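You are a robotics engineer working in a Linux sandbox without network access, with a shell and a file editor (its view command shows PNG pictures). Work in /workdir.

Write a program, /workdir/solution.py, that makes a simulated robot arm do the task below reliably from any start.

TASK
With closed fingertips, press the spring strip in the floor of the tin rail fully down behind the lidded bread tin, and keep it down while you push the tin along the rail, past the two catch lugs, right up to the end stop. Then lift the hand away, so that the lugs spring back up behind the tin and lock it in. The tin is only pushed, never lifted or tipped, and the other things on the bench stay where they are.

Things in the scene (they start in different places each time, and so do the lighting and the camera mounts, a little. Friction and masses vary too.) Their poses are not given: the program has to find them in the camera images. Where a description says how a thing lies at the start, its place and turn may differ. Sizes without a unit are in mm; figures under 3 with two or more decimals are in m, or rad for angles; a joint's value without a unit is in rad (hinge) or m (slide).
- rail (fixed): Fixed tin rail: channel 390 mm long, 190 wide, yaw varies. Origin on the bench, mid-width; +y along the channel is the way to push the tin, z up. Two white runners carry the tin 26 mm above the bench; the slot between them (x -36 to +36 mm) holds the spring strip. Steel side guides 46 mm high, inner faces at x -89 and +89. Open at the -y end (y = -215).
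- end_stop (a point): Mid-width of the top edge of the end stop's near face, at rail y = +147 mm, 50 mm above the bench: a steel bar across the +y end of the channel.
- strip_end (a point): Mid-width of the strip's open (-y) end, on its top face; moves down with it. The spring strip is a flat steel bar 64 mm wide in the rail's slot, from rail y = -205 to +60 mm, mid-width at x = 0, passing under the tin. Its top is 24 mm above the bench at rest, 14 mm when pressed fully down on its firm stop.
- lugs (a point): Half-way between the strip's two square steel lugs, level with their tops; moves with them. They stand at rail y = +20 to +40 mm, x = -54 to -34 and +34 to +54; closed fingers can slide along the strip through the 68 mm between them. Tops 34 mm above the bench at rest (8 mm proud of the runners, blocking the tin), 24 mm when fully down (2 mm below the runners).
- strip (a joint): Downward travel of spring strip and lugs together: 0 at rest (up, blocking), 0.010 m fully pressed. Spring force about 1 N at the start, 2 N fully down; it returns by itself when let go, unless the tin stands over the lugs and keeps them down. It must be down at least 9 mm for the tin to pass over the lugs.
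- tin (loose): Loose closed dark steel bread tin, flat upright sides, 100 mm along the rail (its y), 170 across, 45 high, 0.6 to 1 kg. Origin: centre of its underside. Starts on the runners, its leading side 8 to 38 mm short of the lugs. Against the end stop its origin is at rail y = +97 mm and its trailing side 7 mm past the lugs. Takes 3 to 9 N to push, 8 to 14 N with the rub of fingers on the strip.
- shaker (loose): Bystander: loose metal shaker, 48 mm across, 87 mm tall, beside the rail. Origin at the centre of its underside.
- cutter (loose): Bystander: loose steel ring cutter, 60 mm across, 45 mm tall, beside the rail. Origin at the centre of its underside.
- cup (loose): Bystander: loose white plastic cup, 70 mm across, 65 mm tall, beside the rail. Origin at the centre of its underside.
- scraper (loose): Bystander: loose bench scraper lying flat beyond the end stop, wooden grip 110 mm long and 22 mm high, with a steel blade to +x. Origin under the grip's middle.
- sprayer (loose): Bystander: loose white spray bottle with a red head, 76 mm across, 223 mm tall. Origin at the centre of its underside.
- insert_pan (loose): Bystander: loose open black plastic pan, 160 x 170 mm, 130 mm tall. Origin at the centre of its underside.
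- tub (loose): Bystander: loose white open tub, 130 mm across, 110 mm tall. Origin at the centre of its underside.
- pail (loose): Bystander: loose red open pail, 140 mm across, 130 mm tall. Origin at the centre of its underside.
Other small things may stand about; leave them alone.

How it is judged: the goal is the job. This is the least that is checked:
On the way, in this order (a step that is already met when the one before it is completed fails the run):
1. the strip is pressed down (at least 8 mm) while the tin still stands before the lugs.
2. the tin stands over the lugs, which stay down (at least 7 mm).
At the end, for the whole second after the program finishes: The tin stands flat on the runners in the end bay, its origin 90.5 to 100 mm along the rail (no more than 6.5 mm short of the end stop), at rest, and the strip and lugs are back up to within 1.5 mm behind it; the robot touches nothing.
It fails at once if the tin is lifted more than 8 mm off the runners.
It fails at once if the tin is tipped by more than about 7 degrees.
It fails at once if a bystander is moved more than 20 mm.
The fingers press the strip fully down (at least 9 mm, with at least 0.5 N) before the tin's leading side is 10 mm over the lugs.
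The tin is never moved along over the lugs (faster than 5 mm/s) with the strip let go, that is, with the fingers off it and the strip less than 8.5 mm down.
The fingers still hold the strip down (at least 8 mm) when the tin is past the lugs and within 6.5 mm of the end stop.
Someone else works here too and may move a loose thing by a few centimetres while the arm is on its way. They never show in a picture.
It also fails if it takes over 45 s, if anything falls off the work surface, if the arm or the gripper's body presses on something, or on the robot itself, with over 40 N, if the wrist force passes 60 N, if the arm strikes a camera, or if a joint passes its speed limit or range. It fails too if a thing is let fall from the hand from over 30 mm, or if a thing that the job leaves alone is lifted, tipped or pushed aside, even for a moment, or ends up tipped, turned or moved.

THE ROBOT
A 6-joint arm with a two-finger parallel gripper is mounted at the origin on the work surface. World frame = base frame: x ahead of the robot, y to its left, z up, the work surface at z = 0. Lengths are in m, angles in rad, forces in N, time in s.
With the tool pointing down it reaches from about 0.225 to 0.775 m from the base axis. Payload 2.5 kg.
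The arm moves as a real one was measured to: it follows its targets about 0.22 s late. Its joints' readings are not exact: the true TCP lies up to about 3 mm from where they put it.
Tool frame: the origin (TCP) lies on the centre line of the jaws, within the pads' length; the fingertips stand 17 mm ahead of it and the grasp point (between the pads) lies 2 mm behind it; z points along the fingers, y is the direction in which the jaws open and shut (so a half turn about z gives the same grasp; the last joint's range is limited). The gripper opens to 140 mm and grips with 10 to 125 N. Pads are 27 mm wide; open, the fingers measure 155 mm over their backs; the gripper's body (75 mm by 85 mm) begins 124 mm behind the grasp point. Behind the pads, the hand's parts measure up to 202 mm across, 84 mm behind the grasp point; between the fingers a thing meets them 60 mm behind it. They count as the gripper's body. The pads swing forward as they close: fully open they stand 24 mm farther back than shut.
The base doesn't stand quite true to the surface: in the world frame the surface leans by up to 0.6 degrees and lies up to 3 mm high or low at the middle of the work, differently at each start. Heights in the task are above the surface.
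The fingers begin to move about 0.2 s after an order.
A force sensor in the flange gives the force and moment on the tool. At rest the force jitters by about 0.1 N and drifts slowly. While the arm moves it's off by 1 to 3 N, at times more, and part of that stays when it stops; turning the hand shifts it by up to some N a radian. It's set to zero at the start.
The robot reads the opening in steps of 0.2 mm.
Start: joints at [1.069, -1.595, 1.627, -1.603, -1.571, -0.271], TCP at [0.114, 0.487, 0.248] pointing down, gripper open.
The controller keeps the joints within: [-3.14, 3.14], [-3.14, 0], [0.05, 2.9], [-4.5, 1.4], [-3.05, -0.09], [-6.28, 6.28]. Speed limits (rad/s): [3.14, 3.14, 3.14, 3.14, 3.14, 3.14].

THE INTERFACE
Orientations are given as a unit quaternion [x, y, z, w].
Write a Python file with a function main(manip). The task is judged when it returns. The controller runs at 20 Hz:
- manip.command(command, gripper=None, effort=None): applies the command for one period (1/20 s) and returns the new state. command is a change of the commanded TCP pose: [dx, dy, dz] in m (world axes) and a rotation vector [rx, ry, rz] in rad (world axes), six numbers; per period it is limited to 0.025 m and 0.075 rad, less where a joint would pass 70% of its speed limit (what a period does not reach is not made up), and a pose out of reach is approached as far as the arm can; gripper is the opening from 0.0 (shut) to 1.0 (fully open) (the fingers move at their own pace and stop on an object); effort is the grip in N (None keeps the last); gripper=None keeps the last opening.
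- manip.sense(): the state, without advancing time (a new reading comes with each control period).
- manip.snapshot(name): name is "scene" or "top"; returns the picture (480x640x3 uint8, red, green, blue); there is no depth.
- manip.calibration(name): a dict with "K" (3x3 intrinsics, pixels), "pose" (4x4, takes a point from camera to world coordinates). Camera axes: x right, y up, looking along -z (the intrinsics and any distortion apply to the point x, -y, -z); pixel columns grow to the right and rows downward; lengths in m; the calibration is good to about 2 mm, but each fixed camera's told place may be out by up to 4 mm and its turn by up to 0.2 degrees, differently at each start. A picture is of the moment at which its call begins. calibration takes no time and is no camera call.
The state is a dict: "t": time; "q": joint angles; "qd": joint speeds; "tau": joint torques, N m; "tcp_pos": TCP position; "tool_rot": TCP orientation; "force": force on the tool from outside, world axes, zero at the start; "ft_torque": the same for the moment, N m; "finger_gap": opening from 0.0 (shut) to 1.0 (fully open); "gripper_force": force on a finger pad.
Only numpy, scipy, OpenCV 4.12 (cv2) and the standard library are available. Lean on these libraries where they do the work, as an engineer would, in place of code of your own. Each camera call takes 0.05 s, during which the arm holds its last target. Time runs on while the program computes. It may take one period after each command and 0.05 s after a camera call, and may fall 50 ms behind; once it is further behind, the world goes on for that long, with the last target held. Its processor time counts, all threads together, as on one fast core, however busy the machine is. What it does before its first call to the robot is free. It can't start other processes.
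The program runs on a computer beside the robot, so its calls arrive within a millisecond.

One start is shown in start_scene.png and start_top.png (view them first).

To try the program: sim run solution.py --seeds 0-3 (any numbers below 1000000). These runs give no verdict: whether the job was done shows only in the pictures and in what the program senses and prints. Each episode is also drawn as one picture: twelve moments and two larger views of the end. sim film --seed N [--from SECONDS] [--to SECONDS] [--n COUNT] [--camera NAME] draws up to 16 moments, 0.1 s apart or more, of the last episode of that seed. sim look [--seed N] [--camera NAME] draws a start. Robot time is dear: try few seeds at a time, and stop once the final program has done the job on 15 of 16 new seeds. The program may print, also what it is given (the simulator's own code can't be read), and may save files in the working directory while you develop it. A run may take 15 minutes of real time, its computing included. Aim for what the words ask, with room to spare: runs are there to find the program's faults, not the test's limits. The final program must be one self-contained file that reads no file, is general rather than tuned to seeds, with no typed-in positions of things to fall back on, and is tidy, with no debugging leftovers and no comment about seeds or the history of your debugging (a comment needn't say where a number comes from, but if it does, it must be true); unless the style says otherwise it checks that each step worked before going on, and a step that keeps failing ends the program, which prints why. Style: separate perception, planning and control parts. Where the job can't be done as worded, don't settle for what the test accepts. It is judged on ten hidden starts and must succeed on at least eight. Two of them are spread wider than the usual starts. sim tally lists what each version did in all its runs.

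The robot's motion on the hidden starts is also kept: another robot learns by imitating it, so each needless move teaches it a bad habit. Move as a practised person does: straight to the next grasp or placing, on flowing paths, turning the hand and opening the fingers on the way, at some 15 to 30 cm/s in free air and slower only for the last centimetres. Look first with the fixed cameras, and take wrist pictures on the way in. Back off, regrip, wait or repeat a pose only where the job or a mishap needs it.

View /workdir/start_scene.png

View /workdir/start_top.png

```bash
cd /workdir; ls -la; sim --help; sim run --help; sim look --help; nproc; python3 -c "import cv2,scipy;print(cv2.__version__,scipy.__version__)"
```

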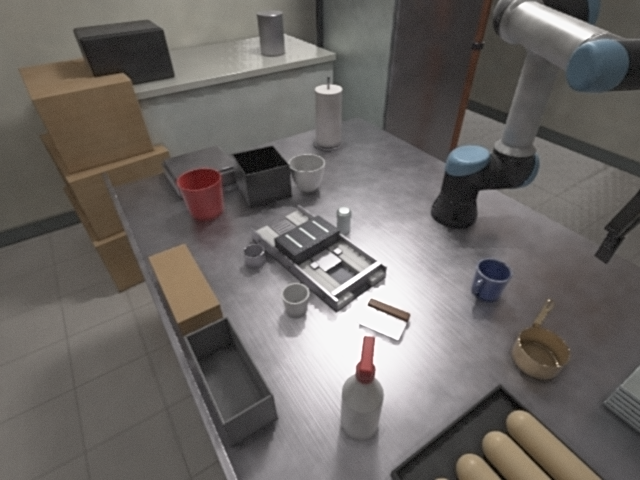

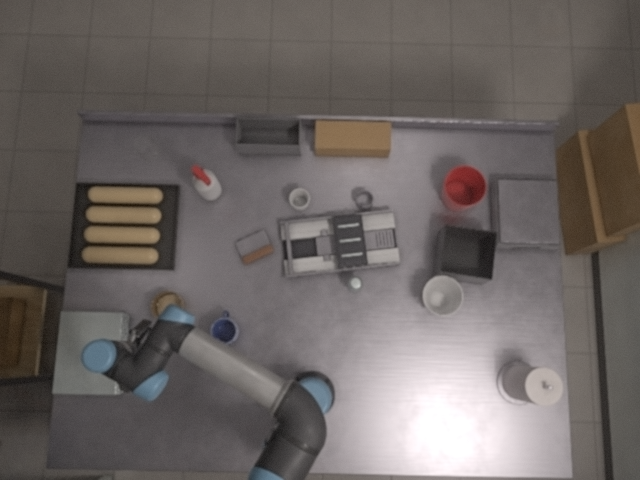

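```text
total 768
drwxr-xr-x  3 agent agent   4096 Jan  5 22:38 .
drwxr-xr-x 23 root  root    4096 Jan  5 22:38 ..
drwxr-xr-x  2 agent agent   4096 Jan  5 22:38 pics
-rw-r--r--  1 agent agent 413812 Jan  1  1970 start_scene.png
-rw-r--r--  1 agent agent 354671 Jan  1  1970 start_top.png
usage: sim [-h] {run,look,film,tally} ...

positional arguments:
  {run,look,film,tally}

options:
  -h, --help            show this help message and exit
usage: sim run [-h] [--seeds SEEDS] [--film] program

positional arguments:
  program

options:
  -h, --help     show this help message and exit
  --seeds SEEDS
  --film
usage: sim look [-h] [--seed SEED] [--camera CAMERA]

options:
  -h, --help       show this help message and exit
  --seed SEED
  --camera CAMERA
4
4.12.0 1.16.1
```

```bash
cd /workdir; mkdir -p data; cat > probe.py <<'E'
import numpy as np, pickle, time, os
def main(manip):
    d={n:[manip.snapshot(n) for _ in range(3)] for n in("scene","top")}
    d['cal']={n:manip.calibration(n) for n in("scene","top")}
    d['s']=manip.sense()
    k=int(abs(d['cal']['top']['pose'][0][3])*1e7)%100000
    print(k,d['cal'],d['s'])
    pickle.dump(d,open(f'data/{k}.pkl','wb'))
E
sim run probe.py --seeds 0-5; ls data pics
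```

```text
seed 0: ran (1.6 s)
  peaks (forces smoothed over 0.04 s; joint_speed as a share of its limit): {'wrist_N': 0.03, 'joint_speed': 0.0}
  printed:
    75390 {'scene': {'K': array([[372.84826028,   0.        , 320.11941486],
           [  0.        , 372.84826028, 244.38695825],
           [  0.        ,   0.        ,   1.        ]]), 'pose': array([[-0.84768998, -0.35241747,  0.39651435,  0.91778176],
           [ 0.53039755, -0.57713831,  0.62095878,  0.60873452],
           [ 0.0100069 ,  0.73669078,  0.67615572,  0.76791502],
           [ 0.        ,  0.        ,  0.        ,  1.        ]])}, 'top': {'K': array([[581.89686614,   0.        , 329.63424521],
           [  0.        , 581.89686614, 243.69603935],
           [  0.        ,   0.        ,   1.        ]]), 'pose': array([[-0.0058641 ,  0.98037724, -0.19704335,  0.12753906],
           [-0.99996871, -0.00679541, -0.00405066, -0.07058451],
           [-0.00531017,  0.19701343,  0.98038641,  1.97638944],
           [ 0.        ,  0.        ,  0.        ,  1.        ]])}} {'t': 0.3, 'q': array([ 1.068708, -1.5945  ,  1.6272  , -1.6035  , -1.5708  , -0.271296]), 'qd': array([-0.0001022 ,  0.00063065, -0.00126486,  0.00078956, -0.00100373,
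            0.00039898]), 'tau': array([ 7.85942645e-03, -2.27660900e+01, -2.36842562e+01, -2.61416008e+00,
            3.72984103e-03, -1.43419578e-03]), 'tcp_pos': array([0.1143699 , 0.48675244, 0.24819886]), 'tool_rot': array([7.83820424e-01, 6.20987555e-01, 2.40556420e-06, 9.79529870e-07]), 'force': array([-0.11734172, -0.00072102, -0.03753555]), 'ft_torque': array([ 0.00400642,  0.00727164, -0.00659984]), 'gripper_force': 0.0, 'finger_gap': 0.9997499999999999}
seed 1: ran (1.6 s)
  peaks (forces smoothed over 0.04 s; joint_speed as a share of its limit): {'wrist_N': 0.02, 'joint_speed': 0.0}
  printed:
    87137 {'scene': {'K': array([[372.84826028,   0.        , 320.11941486],
           [  0.        , 372.84826028, 244.38695825],
           [  0.        ,   0.        ,   1.        ]]), 'pose': array([[-0.83417892, -0.35851412,  0.41906223,  0.92555752],
           [ 0.55136131, -0.55881287,  0.61945854,  0.5913959 ],
           [ 0.01209274,  0.74779395,  0.66382073,  0.72122933],
           [ 0.        ,  0.        ,  0.        ,  1.        ]])}, 'top': {'K': array([[581.89686614,   0.        , 329.63424521],
           [  0.        , 581.89686614, 243.69603935],
           [  0.        ,   0.        ,   1.        ]]), 'pose': array([[-3.27838684e-02,  9.80605874e-01, -1.93228717e-01,
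             1.28713722e-01],
           [-9.99436867e-01, -3.35481846e-02, -6.83853718e-04,
            -4.86713246e-02],
           [-7.15306365e-03,  1.93097485e-01,  9.81153502e-01,
             1.99943201e+00],
           [ 0.00000000e+00,  0.00000000e+00,  0.00000000e+00,
             1.00000000e+00]])}} {'t': 0.3, 'q': array([ 1.068696, -1.5945  ,  1.6272  , -1.6035  , -1.5708  , -0.271296]), 'qd': array([-8.35899493e-04,  7.43578546e-04, -3.33769230e-05,  2.79093201e-04,
           -6.66365511e-05, -2.45280186e-04]), 'tau': array([-2.31389792e-01, -2.23637277e+01, -2.37168623e+01, -2.65313520e+00,
           -1.43524310e-02, -8.72663009e-03]), 'tcp_pos': array([0.11437574, 0.48675107, 0.24819886]), 'tool_rot': array([7.83824150e-01, 6.20982852e-01, 2.40555832e-06, 9.79544303e-07]), 'force': array([-0.15748504, -0.11717664,  0.00480613]), 'ft_torque': array([-0.0015356 ,  0.00305554, -0.00552648]), 'gripper_force': 0.0, 'finger_gap': 0.9997499999999999}
seed 2: ran (1.6 s)
  peaks (forces smoothed over 0.04 s; joint_speed as a share of its limit): {'wrist_N': 0.02, 'joint_speed': 0.0}
  printed:
    83217 {'scene': {'K': array([[372.84826028,   0.        , 320.11941486],
           [  0.        , 372.84826028, 244.38695825],
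           [  0.        ,   0.        ,   1.        ]]), 'pose': array([[-0.83938225, -0.37251468,  0.39581593,  0.93627037],
           [ 0.5432412 , -0.55074414,  0.63369543,  0.61232826],
           [-0.01806755,  0.74693621,  0.66465018,  0.75416009],
           [ 0.        ,  0.        ,  0.        ,  1.        ]])}, 'top': {'K': array([[581.89686614,   0.        , 329.63424521],
           [  0.        , 581.89686614, 243.69603935],
           [  0.        ,   0.        ,   1.        ]]), 'pose': array([[ 0.01466041,  0.97939118, -0.20143979,  0.11832172],
           [-0.99983001,  0.01661179,  0.00800001, -0.04572419],
           [ 0.01118141,  0.20128827,  0.97946823,  1.99825754],
           [ 0.        ,  0.        ,  0.        ,  1.        ]])}} {'t': 0.3, 'q': array([ 1.068696, -1.5945  ,  1.6272  , -1.6035  , -1.5708  , -0.271296]), 'qd': array([ 0.00055396,  0.00033006, -0.00022184, -0.00034427, -0.00010553,
           -0.00046097]), 'tau': array([ 6.13852456e-02, -2.28524984e+01, -2.36908280e+01, -2.62081771e+00,
           -6.80274433e-03, -2.97914135e-03]), 'tcp_pos': array([0.11437574, 0.48675107, 0.24819886]), 'tool_rot': array([7.83824150e-01, 6.20982852e-01, 2.40555832e-06, 9.79544303e-07]), 'force': array([ 0.11558233, -0.14780447,  0.01850463]), 'ft_torque': array([-0.00555084, -0.00399984, -0.00943021]), 'gripper_force': 0.0, 'finger_gap': 0.9997499999999999}
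seed 3: ran (1.6 s)
  peaks (forces smoothed over 0.04 s; joint_speed as a share of its limit): {'wrist_N': 0.02, 'joint_speed': 0.0}
  printed:
    52667 {'scene': {'K': array([[372.84826028,   0.        , 320.11941486],
           [  0.        , 372.84826028, 244.38695825],
           [  0.        ,   0.        ,   1.        ]]), 'pose': array([[-0.83987722, -0.37289189,  0.39440828,  0.92870253],
           [ 0.54263052, -0.55999936,  0.62606137,  0.5994866 ],
           [-0.01258482,  0.73983265,  0.67267323,  0.75426986],
           [ 0.        ,  0.        ,  0.        ,  1.        ]])}, 'top': {'K': array([[581.89686614,   0.        , 329.63424521],
           [  0.        , 581.89686614, 243.69603935],
           [  0.        ,   0.        ,   1.        ]]), 'pose': array([[ 0.02300109,  0.98124682, -0.19137822,  0.1152667 ],
           [-0.99972657,  0.02176933, -0.00853658, -0.05453029],
           [-0.00421031,  0.19152224,  0.98147924,  1.99464187],
           [ 0.        ,  0.        ,  0.        ,  1.        ]])}} {'t': 0.3, 'q': array([ 1.068696, -1.5945  ,  1.6272  , -1.6035  , -1.5708  , -0.271308]), 'qd': array([-0.00022798,  0.00064282,  0.00059157, -0.00036122,  0.00120411,
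           -0.00071621]), 'tau': array([ 2.84441198e-01, -2.28768875e+01, -2.36716808e+01, -2.62483466e+00,
            1.64672498e-02,  7.44565329e-03]), 'tcp_pos': array([0.11437574, 0.48675107, 0.24819886]), 'tool_rot': array([7.83820424e-01, 6.20987555e-01, 2.40555244e-06, 9.79558737e-07]), 'force': array([-0.0296889 ,  0.06726658, -0.0530117 ]), 'ft_torque': array([ 0.0036767 ,  0.00086173, -0.00294892]), 'gripper_force': 0.0, 'finger_gap': 0.9997499999999999}
seed 4: ran (1.6 s)
  peaks (forces smoothed over 0.04 s; joint_speed as a share of its limit): {'wrist_N': 0.03, 'joint_speed': 0.0}
  printed:
    45787 {'scene': {'K': array([[372.84826028,   0.        , 320.11941486],
           [  0.        , 372.84826028, 244.38695825],
           [  0.        ,   0.        ,   1.        ]]), 'pose': array([[-0.82698063, -0.36787522,  0.42517157,  0.93835129],
           [ 0.56222603, -0.53811399,  0.62796117,  0.62866149],
           [-0.00222059,  0.75835424,  0.65183887,  0.74769515],
           [ 0.        ,  0.        ,  0.        ,  1.        ]])}, 'top': {'K': array([[581.89686614,   0.        , 329.63424521],
           [  0.        , 581.89686614, 243.69603935],
           [  0.        ,   0.        ,   1.        ]]), 'pose': array([[ 0.06144718,  0.97864063, -0.19618042,  0.12457875],
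           [-0.99809613,  0.06129635, -0.00684622, -0.05904563],
           [ 0.00532516,  0.1962276 ,  0.98054392,  2.005912  ],
           [ 0.        ,  0.        ,  0.        ,  1.        ]])}} {'t': 0.3, 'q': array([ 1.068696, -1.5945  ,  1.6272  , -1.6035  , -1.5708  , -0.271296]), 'qd': array([-1.82928346e-04, -2.89161441e-04, -5.26325295e-05, -3.46197885e-04,
           -4.06932486e-05,  5.06646687e-05]), 'tau': array([-1.72180662e-01, -2.23855055e+01, -2.37139041e+01, -2.64957054e+00,
            1.18408316e-03, -9.34768090e-03]), 'tcp_pos': array([0.11437574, 0.48675107, 0.24819886]), 'tool_rot': array([7.83824150e-01, 6.20982852e-01, 2.40555832e-06, 9.79544303e-07]), 'force': array([ 0.13878059, -0.22583792,  0.01284824]), 'ft_torque': array([ 0.00240274,  0.00062714, -0.00096415]), 'gripper_force': 0.0, 'finger_gap': 0.9997499999999999}
seed 5: ran (1.6 s)
  peaks (forces smoothed over 0.04 s; joint_speed as a share of its limit): {'wrist_N': 0.02, 'joint_speed': 0.0}
  printed:
    14468 {'scene': {'K': array([[372.84826028,   0.        , 320.11941486],
           [  0.        , 372.84826028, 244.38695825],
           [  0.        ,   0.        ,   1.        ]]), 'pose': array([[-0.8613369 , -0.32499967,  0.39047914,  0.9231611 ],
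           [ 0.50750012, -0.58566919,  0.63200889,  0.59308019],
           [ 0.02328892,  0.74254079,  0.66939585,  0.75294895],
           [ 0.        ,  0.        ,  0.        ,  1.        ]])}, 'top': {'K': array([[581.89686614,   0.        , 329.63424521],
           [  0.        , 581.89686614, 243.69603935],
           [  0.        ,   0.        ,   1.        ]]), 'pose': array([[-1.46578809e-02,  9.80808234e-01, -1.94423135e-01,
             1.21446879e-01],
           [-9.99892550e-01, -1.44144934e-02,  2.66661752e-03,
            -5.43494630e-02],
           [-1.87070579e-04,  1.94441331e-01,  9.80914132e-01,
             1.98696788e+00],
           [ 0.00000000e+00,  0.00000000e+00,  0.00000000e+00,
             1.00000000e+00]])}} {'t': 0.3, 'q': array([ 1.068696, -1.5945  ,  1.6272  , -1.6035  , -1.5708  , -0.271296]), 'qd': array([ 1.28604261e-04, -4.83136343e-05,  3.67768728e-04,  6.97550898e-04,
            8.56606334e-04, -6.07331131e-04]), 'tau': array([ 4.69875489e-04, -2.28817315e+01, -2.36837324e+01, -2.62501340e+00,
           -4.64088615e-03,  9.98564750e-03]), 'tcp_pos': array([0.11437574, 0.48675107, 0.24819886]), 'tool_rot': array([7.83824150e-01, 6.20982852e-01, 2.40555832e-06, 9.79544303e-07]), 'force': array([ 0.0969956 , -0.01105987, -0.02863837]), 'ft_torque': array([-0.0058706 ,  0.00626888,  0.0040377 ]), 'gripper_force': 0.0, 'finger_gap': 0.9997499999999999}
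6 run
data:
14468.pkl
45787.pkl
52667.pkl
75390.pkl
83217.pkl
87137.pkl

pics:
```

```bash
cd /workdir; cat > view.py <<'E'
import pickle,cv2,numpy as np
ks=[75390,87137,83217,52667,45787,14468]
def proj(c,P):
    T=np.linalg.inv(c['pose']);p=P@T[:3,:3].T+T[:3,3];p=p*[1,-1,-1];u=p@c['K'].T;return u[...,:2]/u[...,2:]
if __name__=="__main__":
  for n,h,s in(('top',80,4),('scene',105,3)):
    o=[]
    for k in ks:
        d=pickle.load(open(f'data/{k}.pkl','rb'))
        u=proj(d['cal'][n],np.array([.5,-.08,0.02])).astype(int)
        im=d[n][0][u[1]-h:u[1]+h,u[0]-h:u[0]+h,::-1]
        o.append(cv2.resize(im,None,fx=s,fy=s,interpolation=cv2.INTER_CUBIC))
    cv2.imwrite(f'v_{n}.png',np.vstack([np.hstack(o[:3]),np.hstack(o[3:])]))
E
python3 view.py
```

View /workdir/v_top.png

View /workdir/v_scene.png

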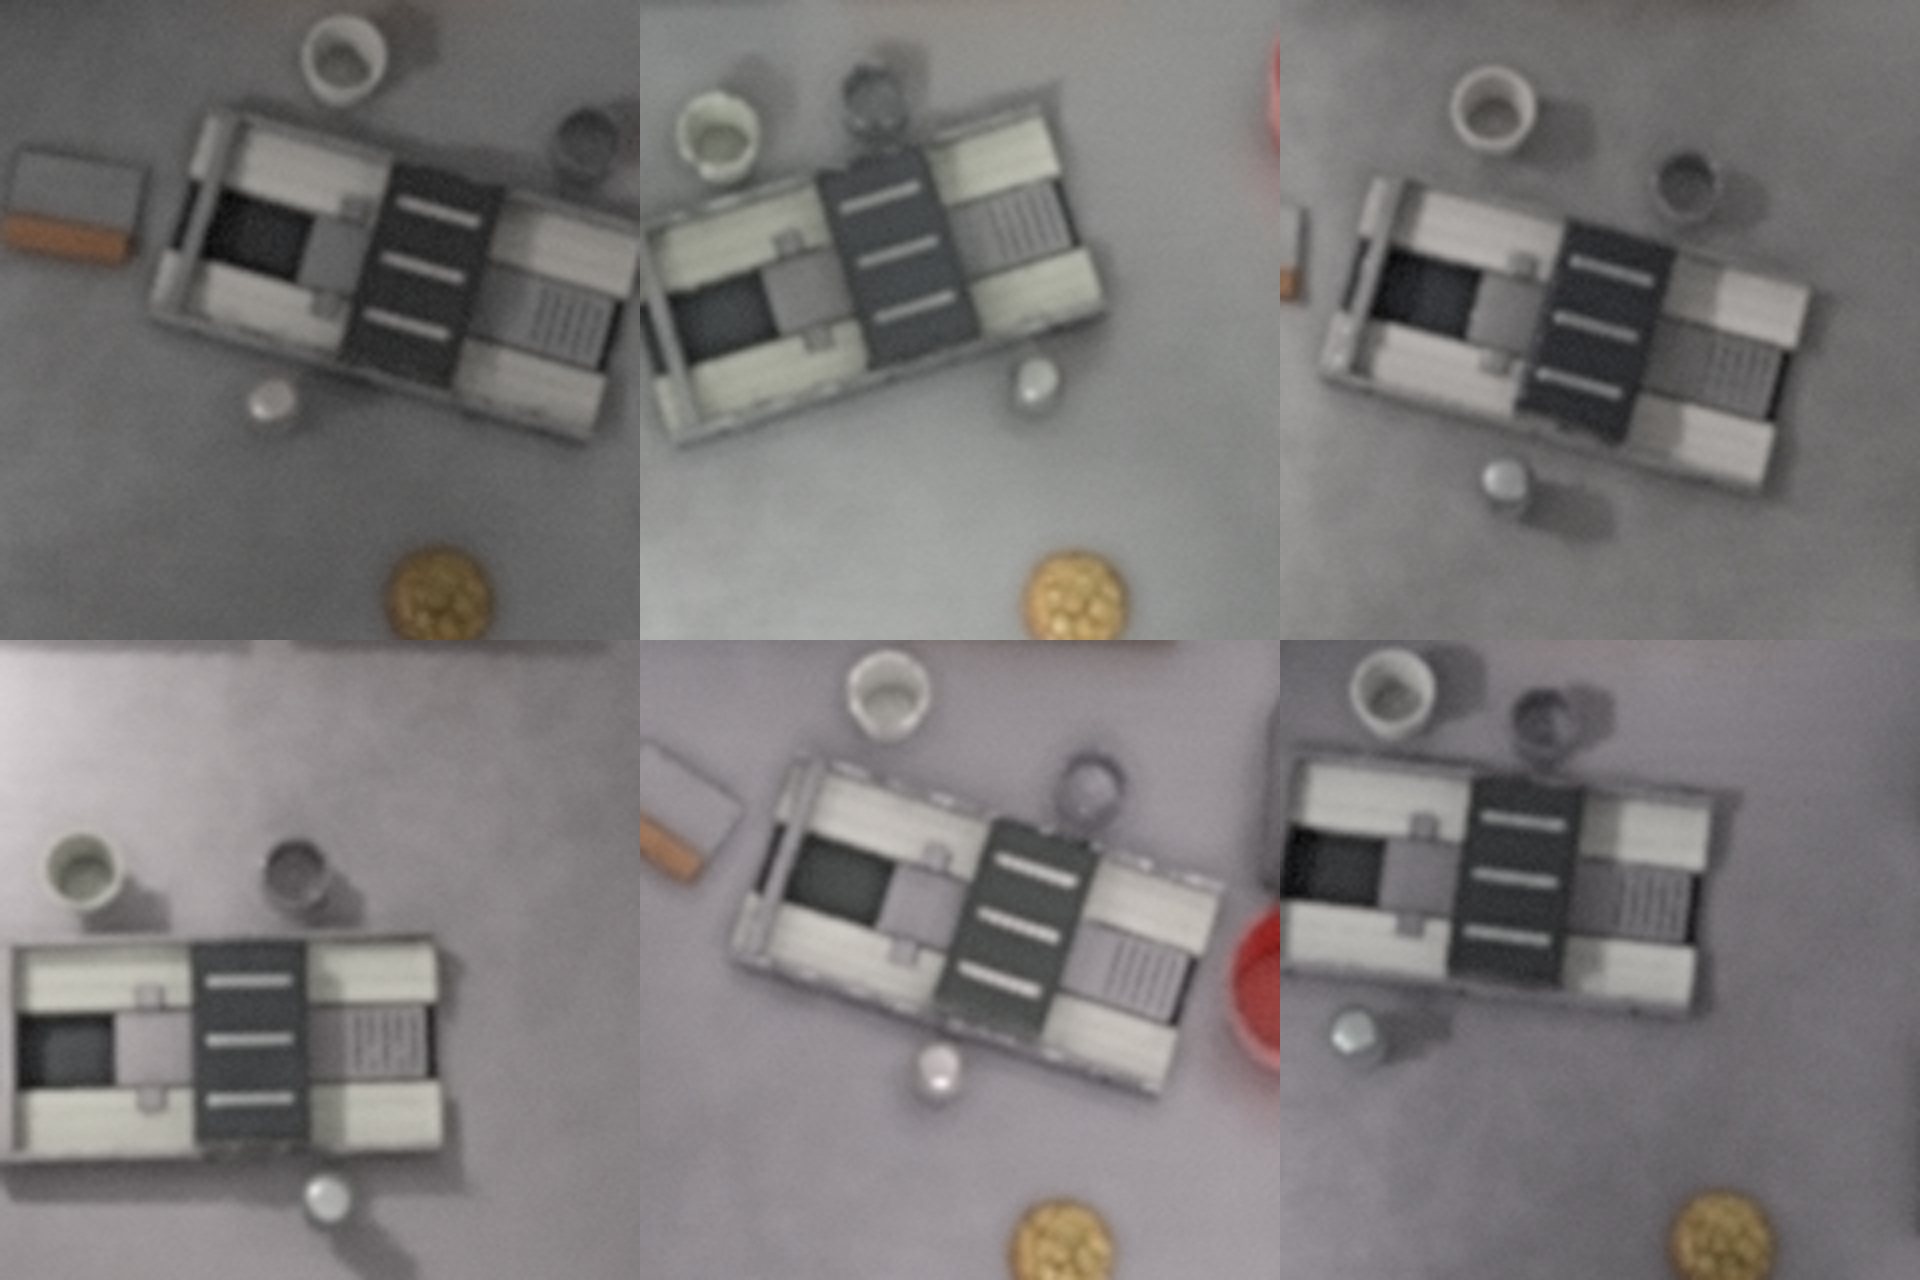

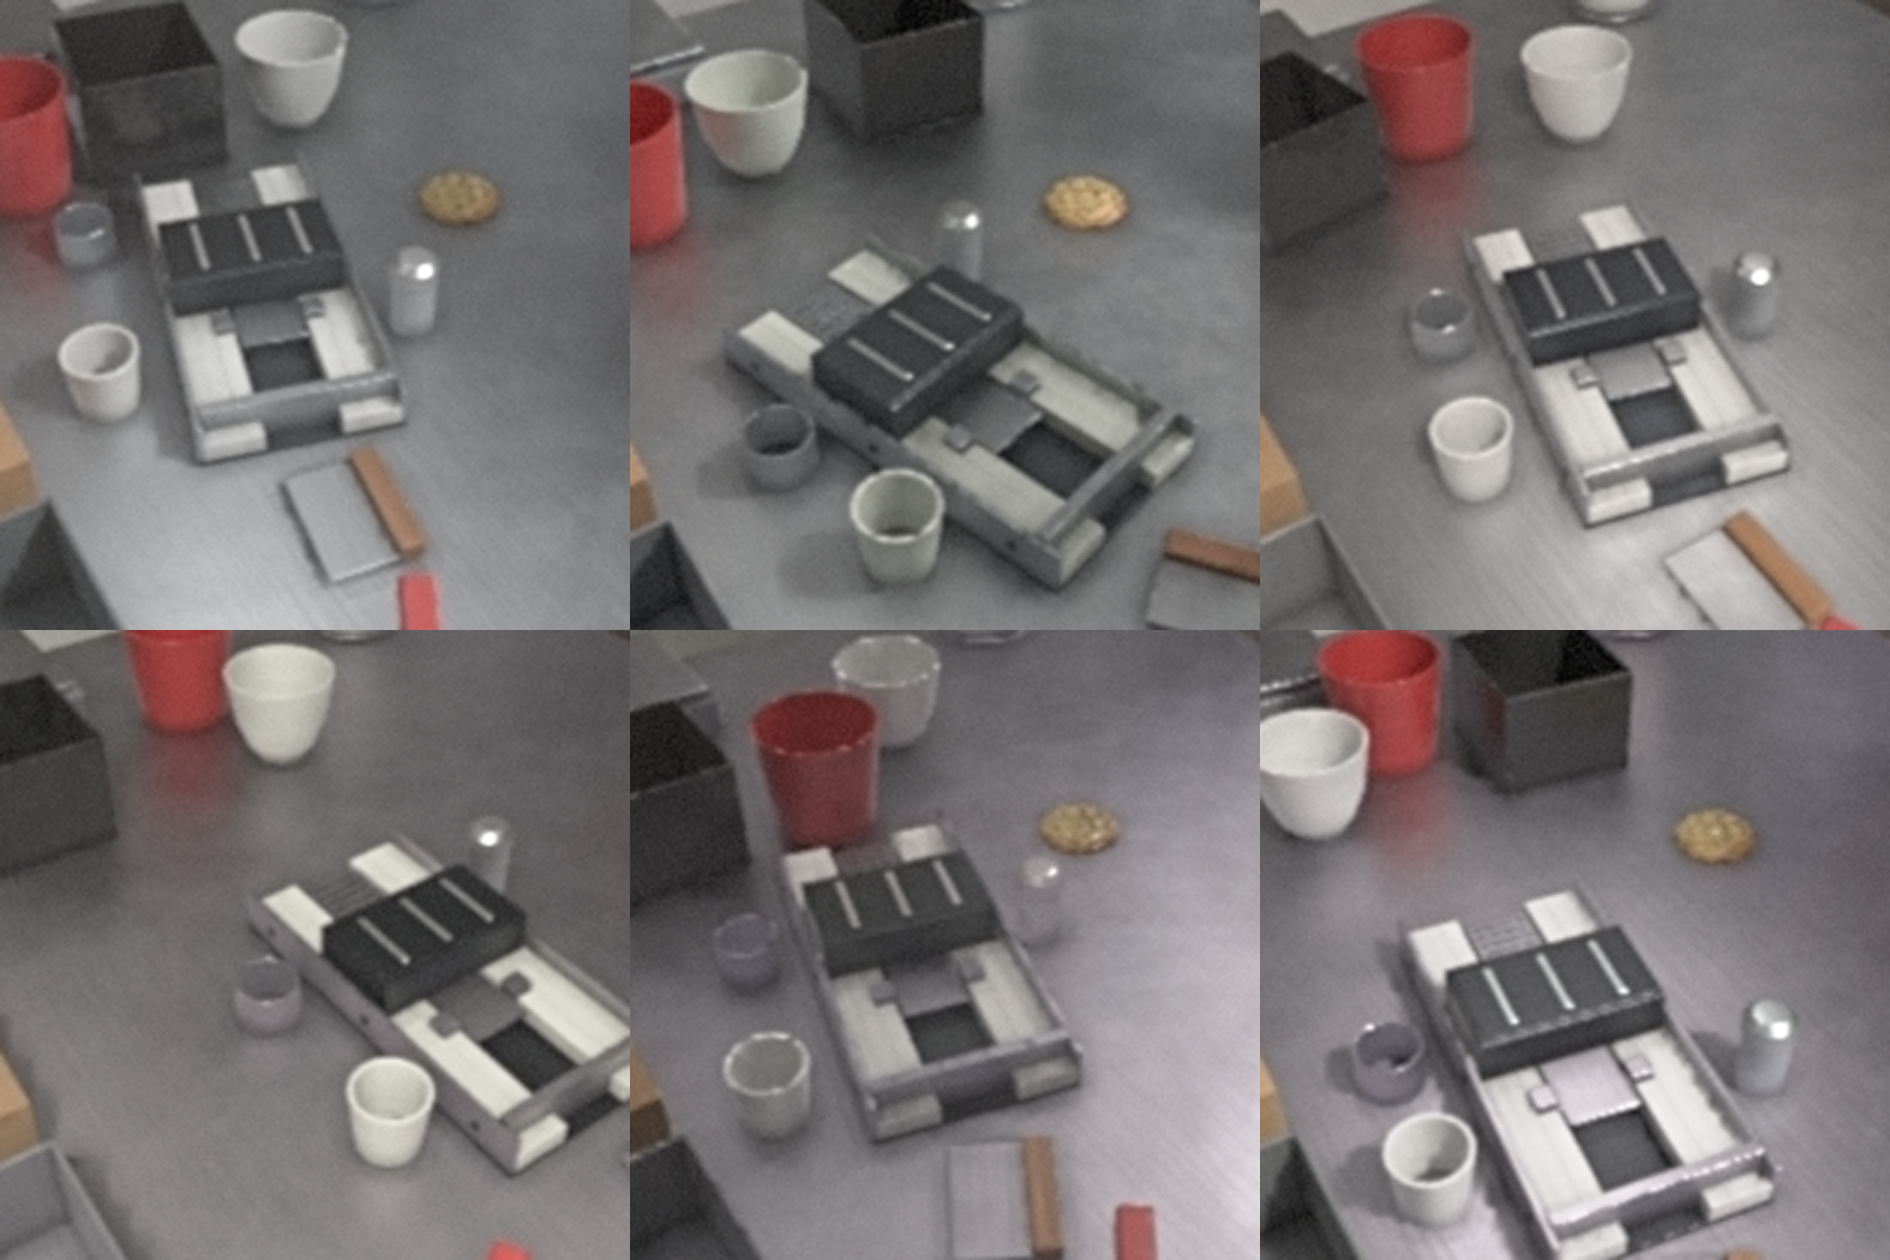

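```bash
cd /workdir; cat > rect.py <<'E'
from view import *
import time
def plane(im,c,o,yaw,xs,ys,z):
    X,Y=np.meshgrid(xs,ys);cs,sn=np.cos(yaw),np.sin(yaw)
    P=np.stack([o[0]+cs*X-sn*Y,o[1]+sn*X+cs*Y,X*0+z],-1)
    u=proj(c,P).astype(np.float32)
    return cv2.remap(im,u,None,cv2.INTER_CUBIC)
def templ(r):
    X,Y=np.meshgrid(np.arange(-.1,.1001,r),np.arange(-.22,.2201,r));A=abs(X)
    T=np.full(X.shape,.5,np.float32)
    T[(A<.089)&(Y>-.215)&(Y<.147)]=1
    T[(A<.036)&(Y>-.215)&(Y<.147)]=0
    T[(A<.036)&(Y>-.205)&(Y<.06)]=.5
    T[(A<.085)&(abs(Y+.053)<.05)]=0
    return T
rows=[[],[],[],[]]
for k in ks:
    d=pickle.load(open(f'data/{k}.pkl','rb'))
    g={n:np.mean(d[n],axis=(0,3)).astype(np.float32) for n in('top','scene')}
    r=.004;T=templ(r);ax=np.arange(-.45,.45,r);best=(-1,)
    for yaw in np.radians(np.arange(-40,40,.5)):
        m=cv2.matchTemplate(plane(g['top'],d['cal']['top'],(.5,0),yaw,ax,ax,.026),T,cv2.TM_CCOEFF_NORMED)
        _,s,_,l=cv2.minMaxLoc(m)
        if s>best[0]:
            x,y=ax[l[0]]+.1,ax[l[1]]+.22
            best=(s,.5+np.cos(yaw)*x-np.sin(yaw)*y,np.sin(yaw)*x+np.cos(yaw)*y,yaw)
    print(k,np.round(best,3))
    for i,(n,z) in enumerate((('top',.026),('scene',.026),('top',.071),('scene',.071))):
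        ys=np.arange(.2,-.24,-.001) if z<.05 else np.arange(.04,-.14,-.001)
        rows[i].append(plane(g[n],d['cal'][n],best[1:3],best[3],np.arange(-.12,.12,.001),ys,z))
cv2.imwrite('v.png',np.vstack([np.hstack(r) for r in rows])*1.2)
E
python3 rect.py
```

View /workdir/v.png

```text
75390 [ 0.748  0.551 -0.117 -0.288]
87137 [0.79  0.541 0.025 0.262]
83217 [ 0.76   0.503 -0.028 -0.244]
52667 [0.721 0.424 0.035 0.044]
45787 [ 0.803  0.542 -0.071 -0.253]
14468 [ 0.808  0.577  0.048 -0.131]
[ WARN:0@5.893] global loadsave.cpp:1063 imwrite_ Unsupported depth image for selected encoder is fallbacked to CV_8U.
```

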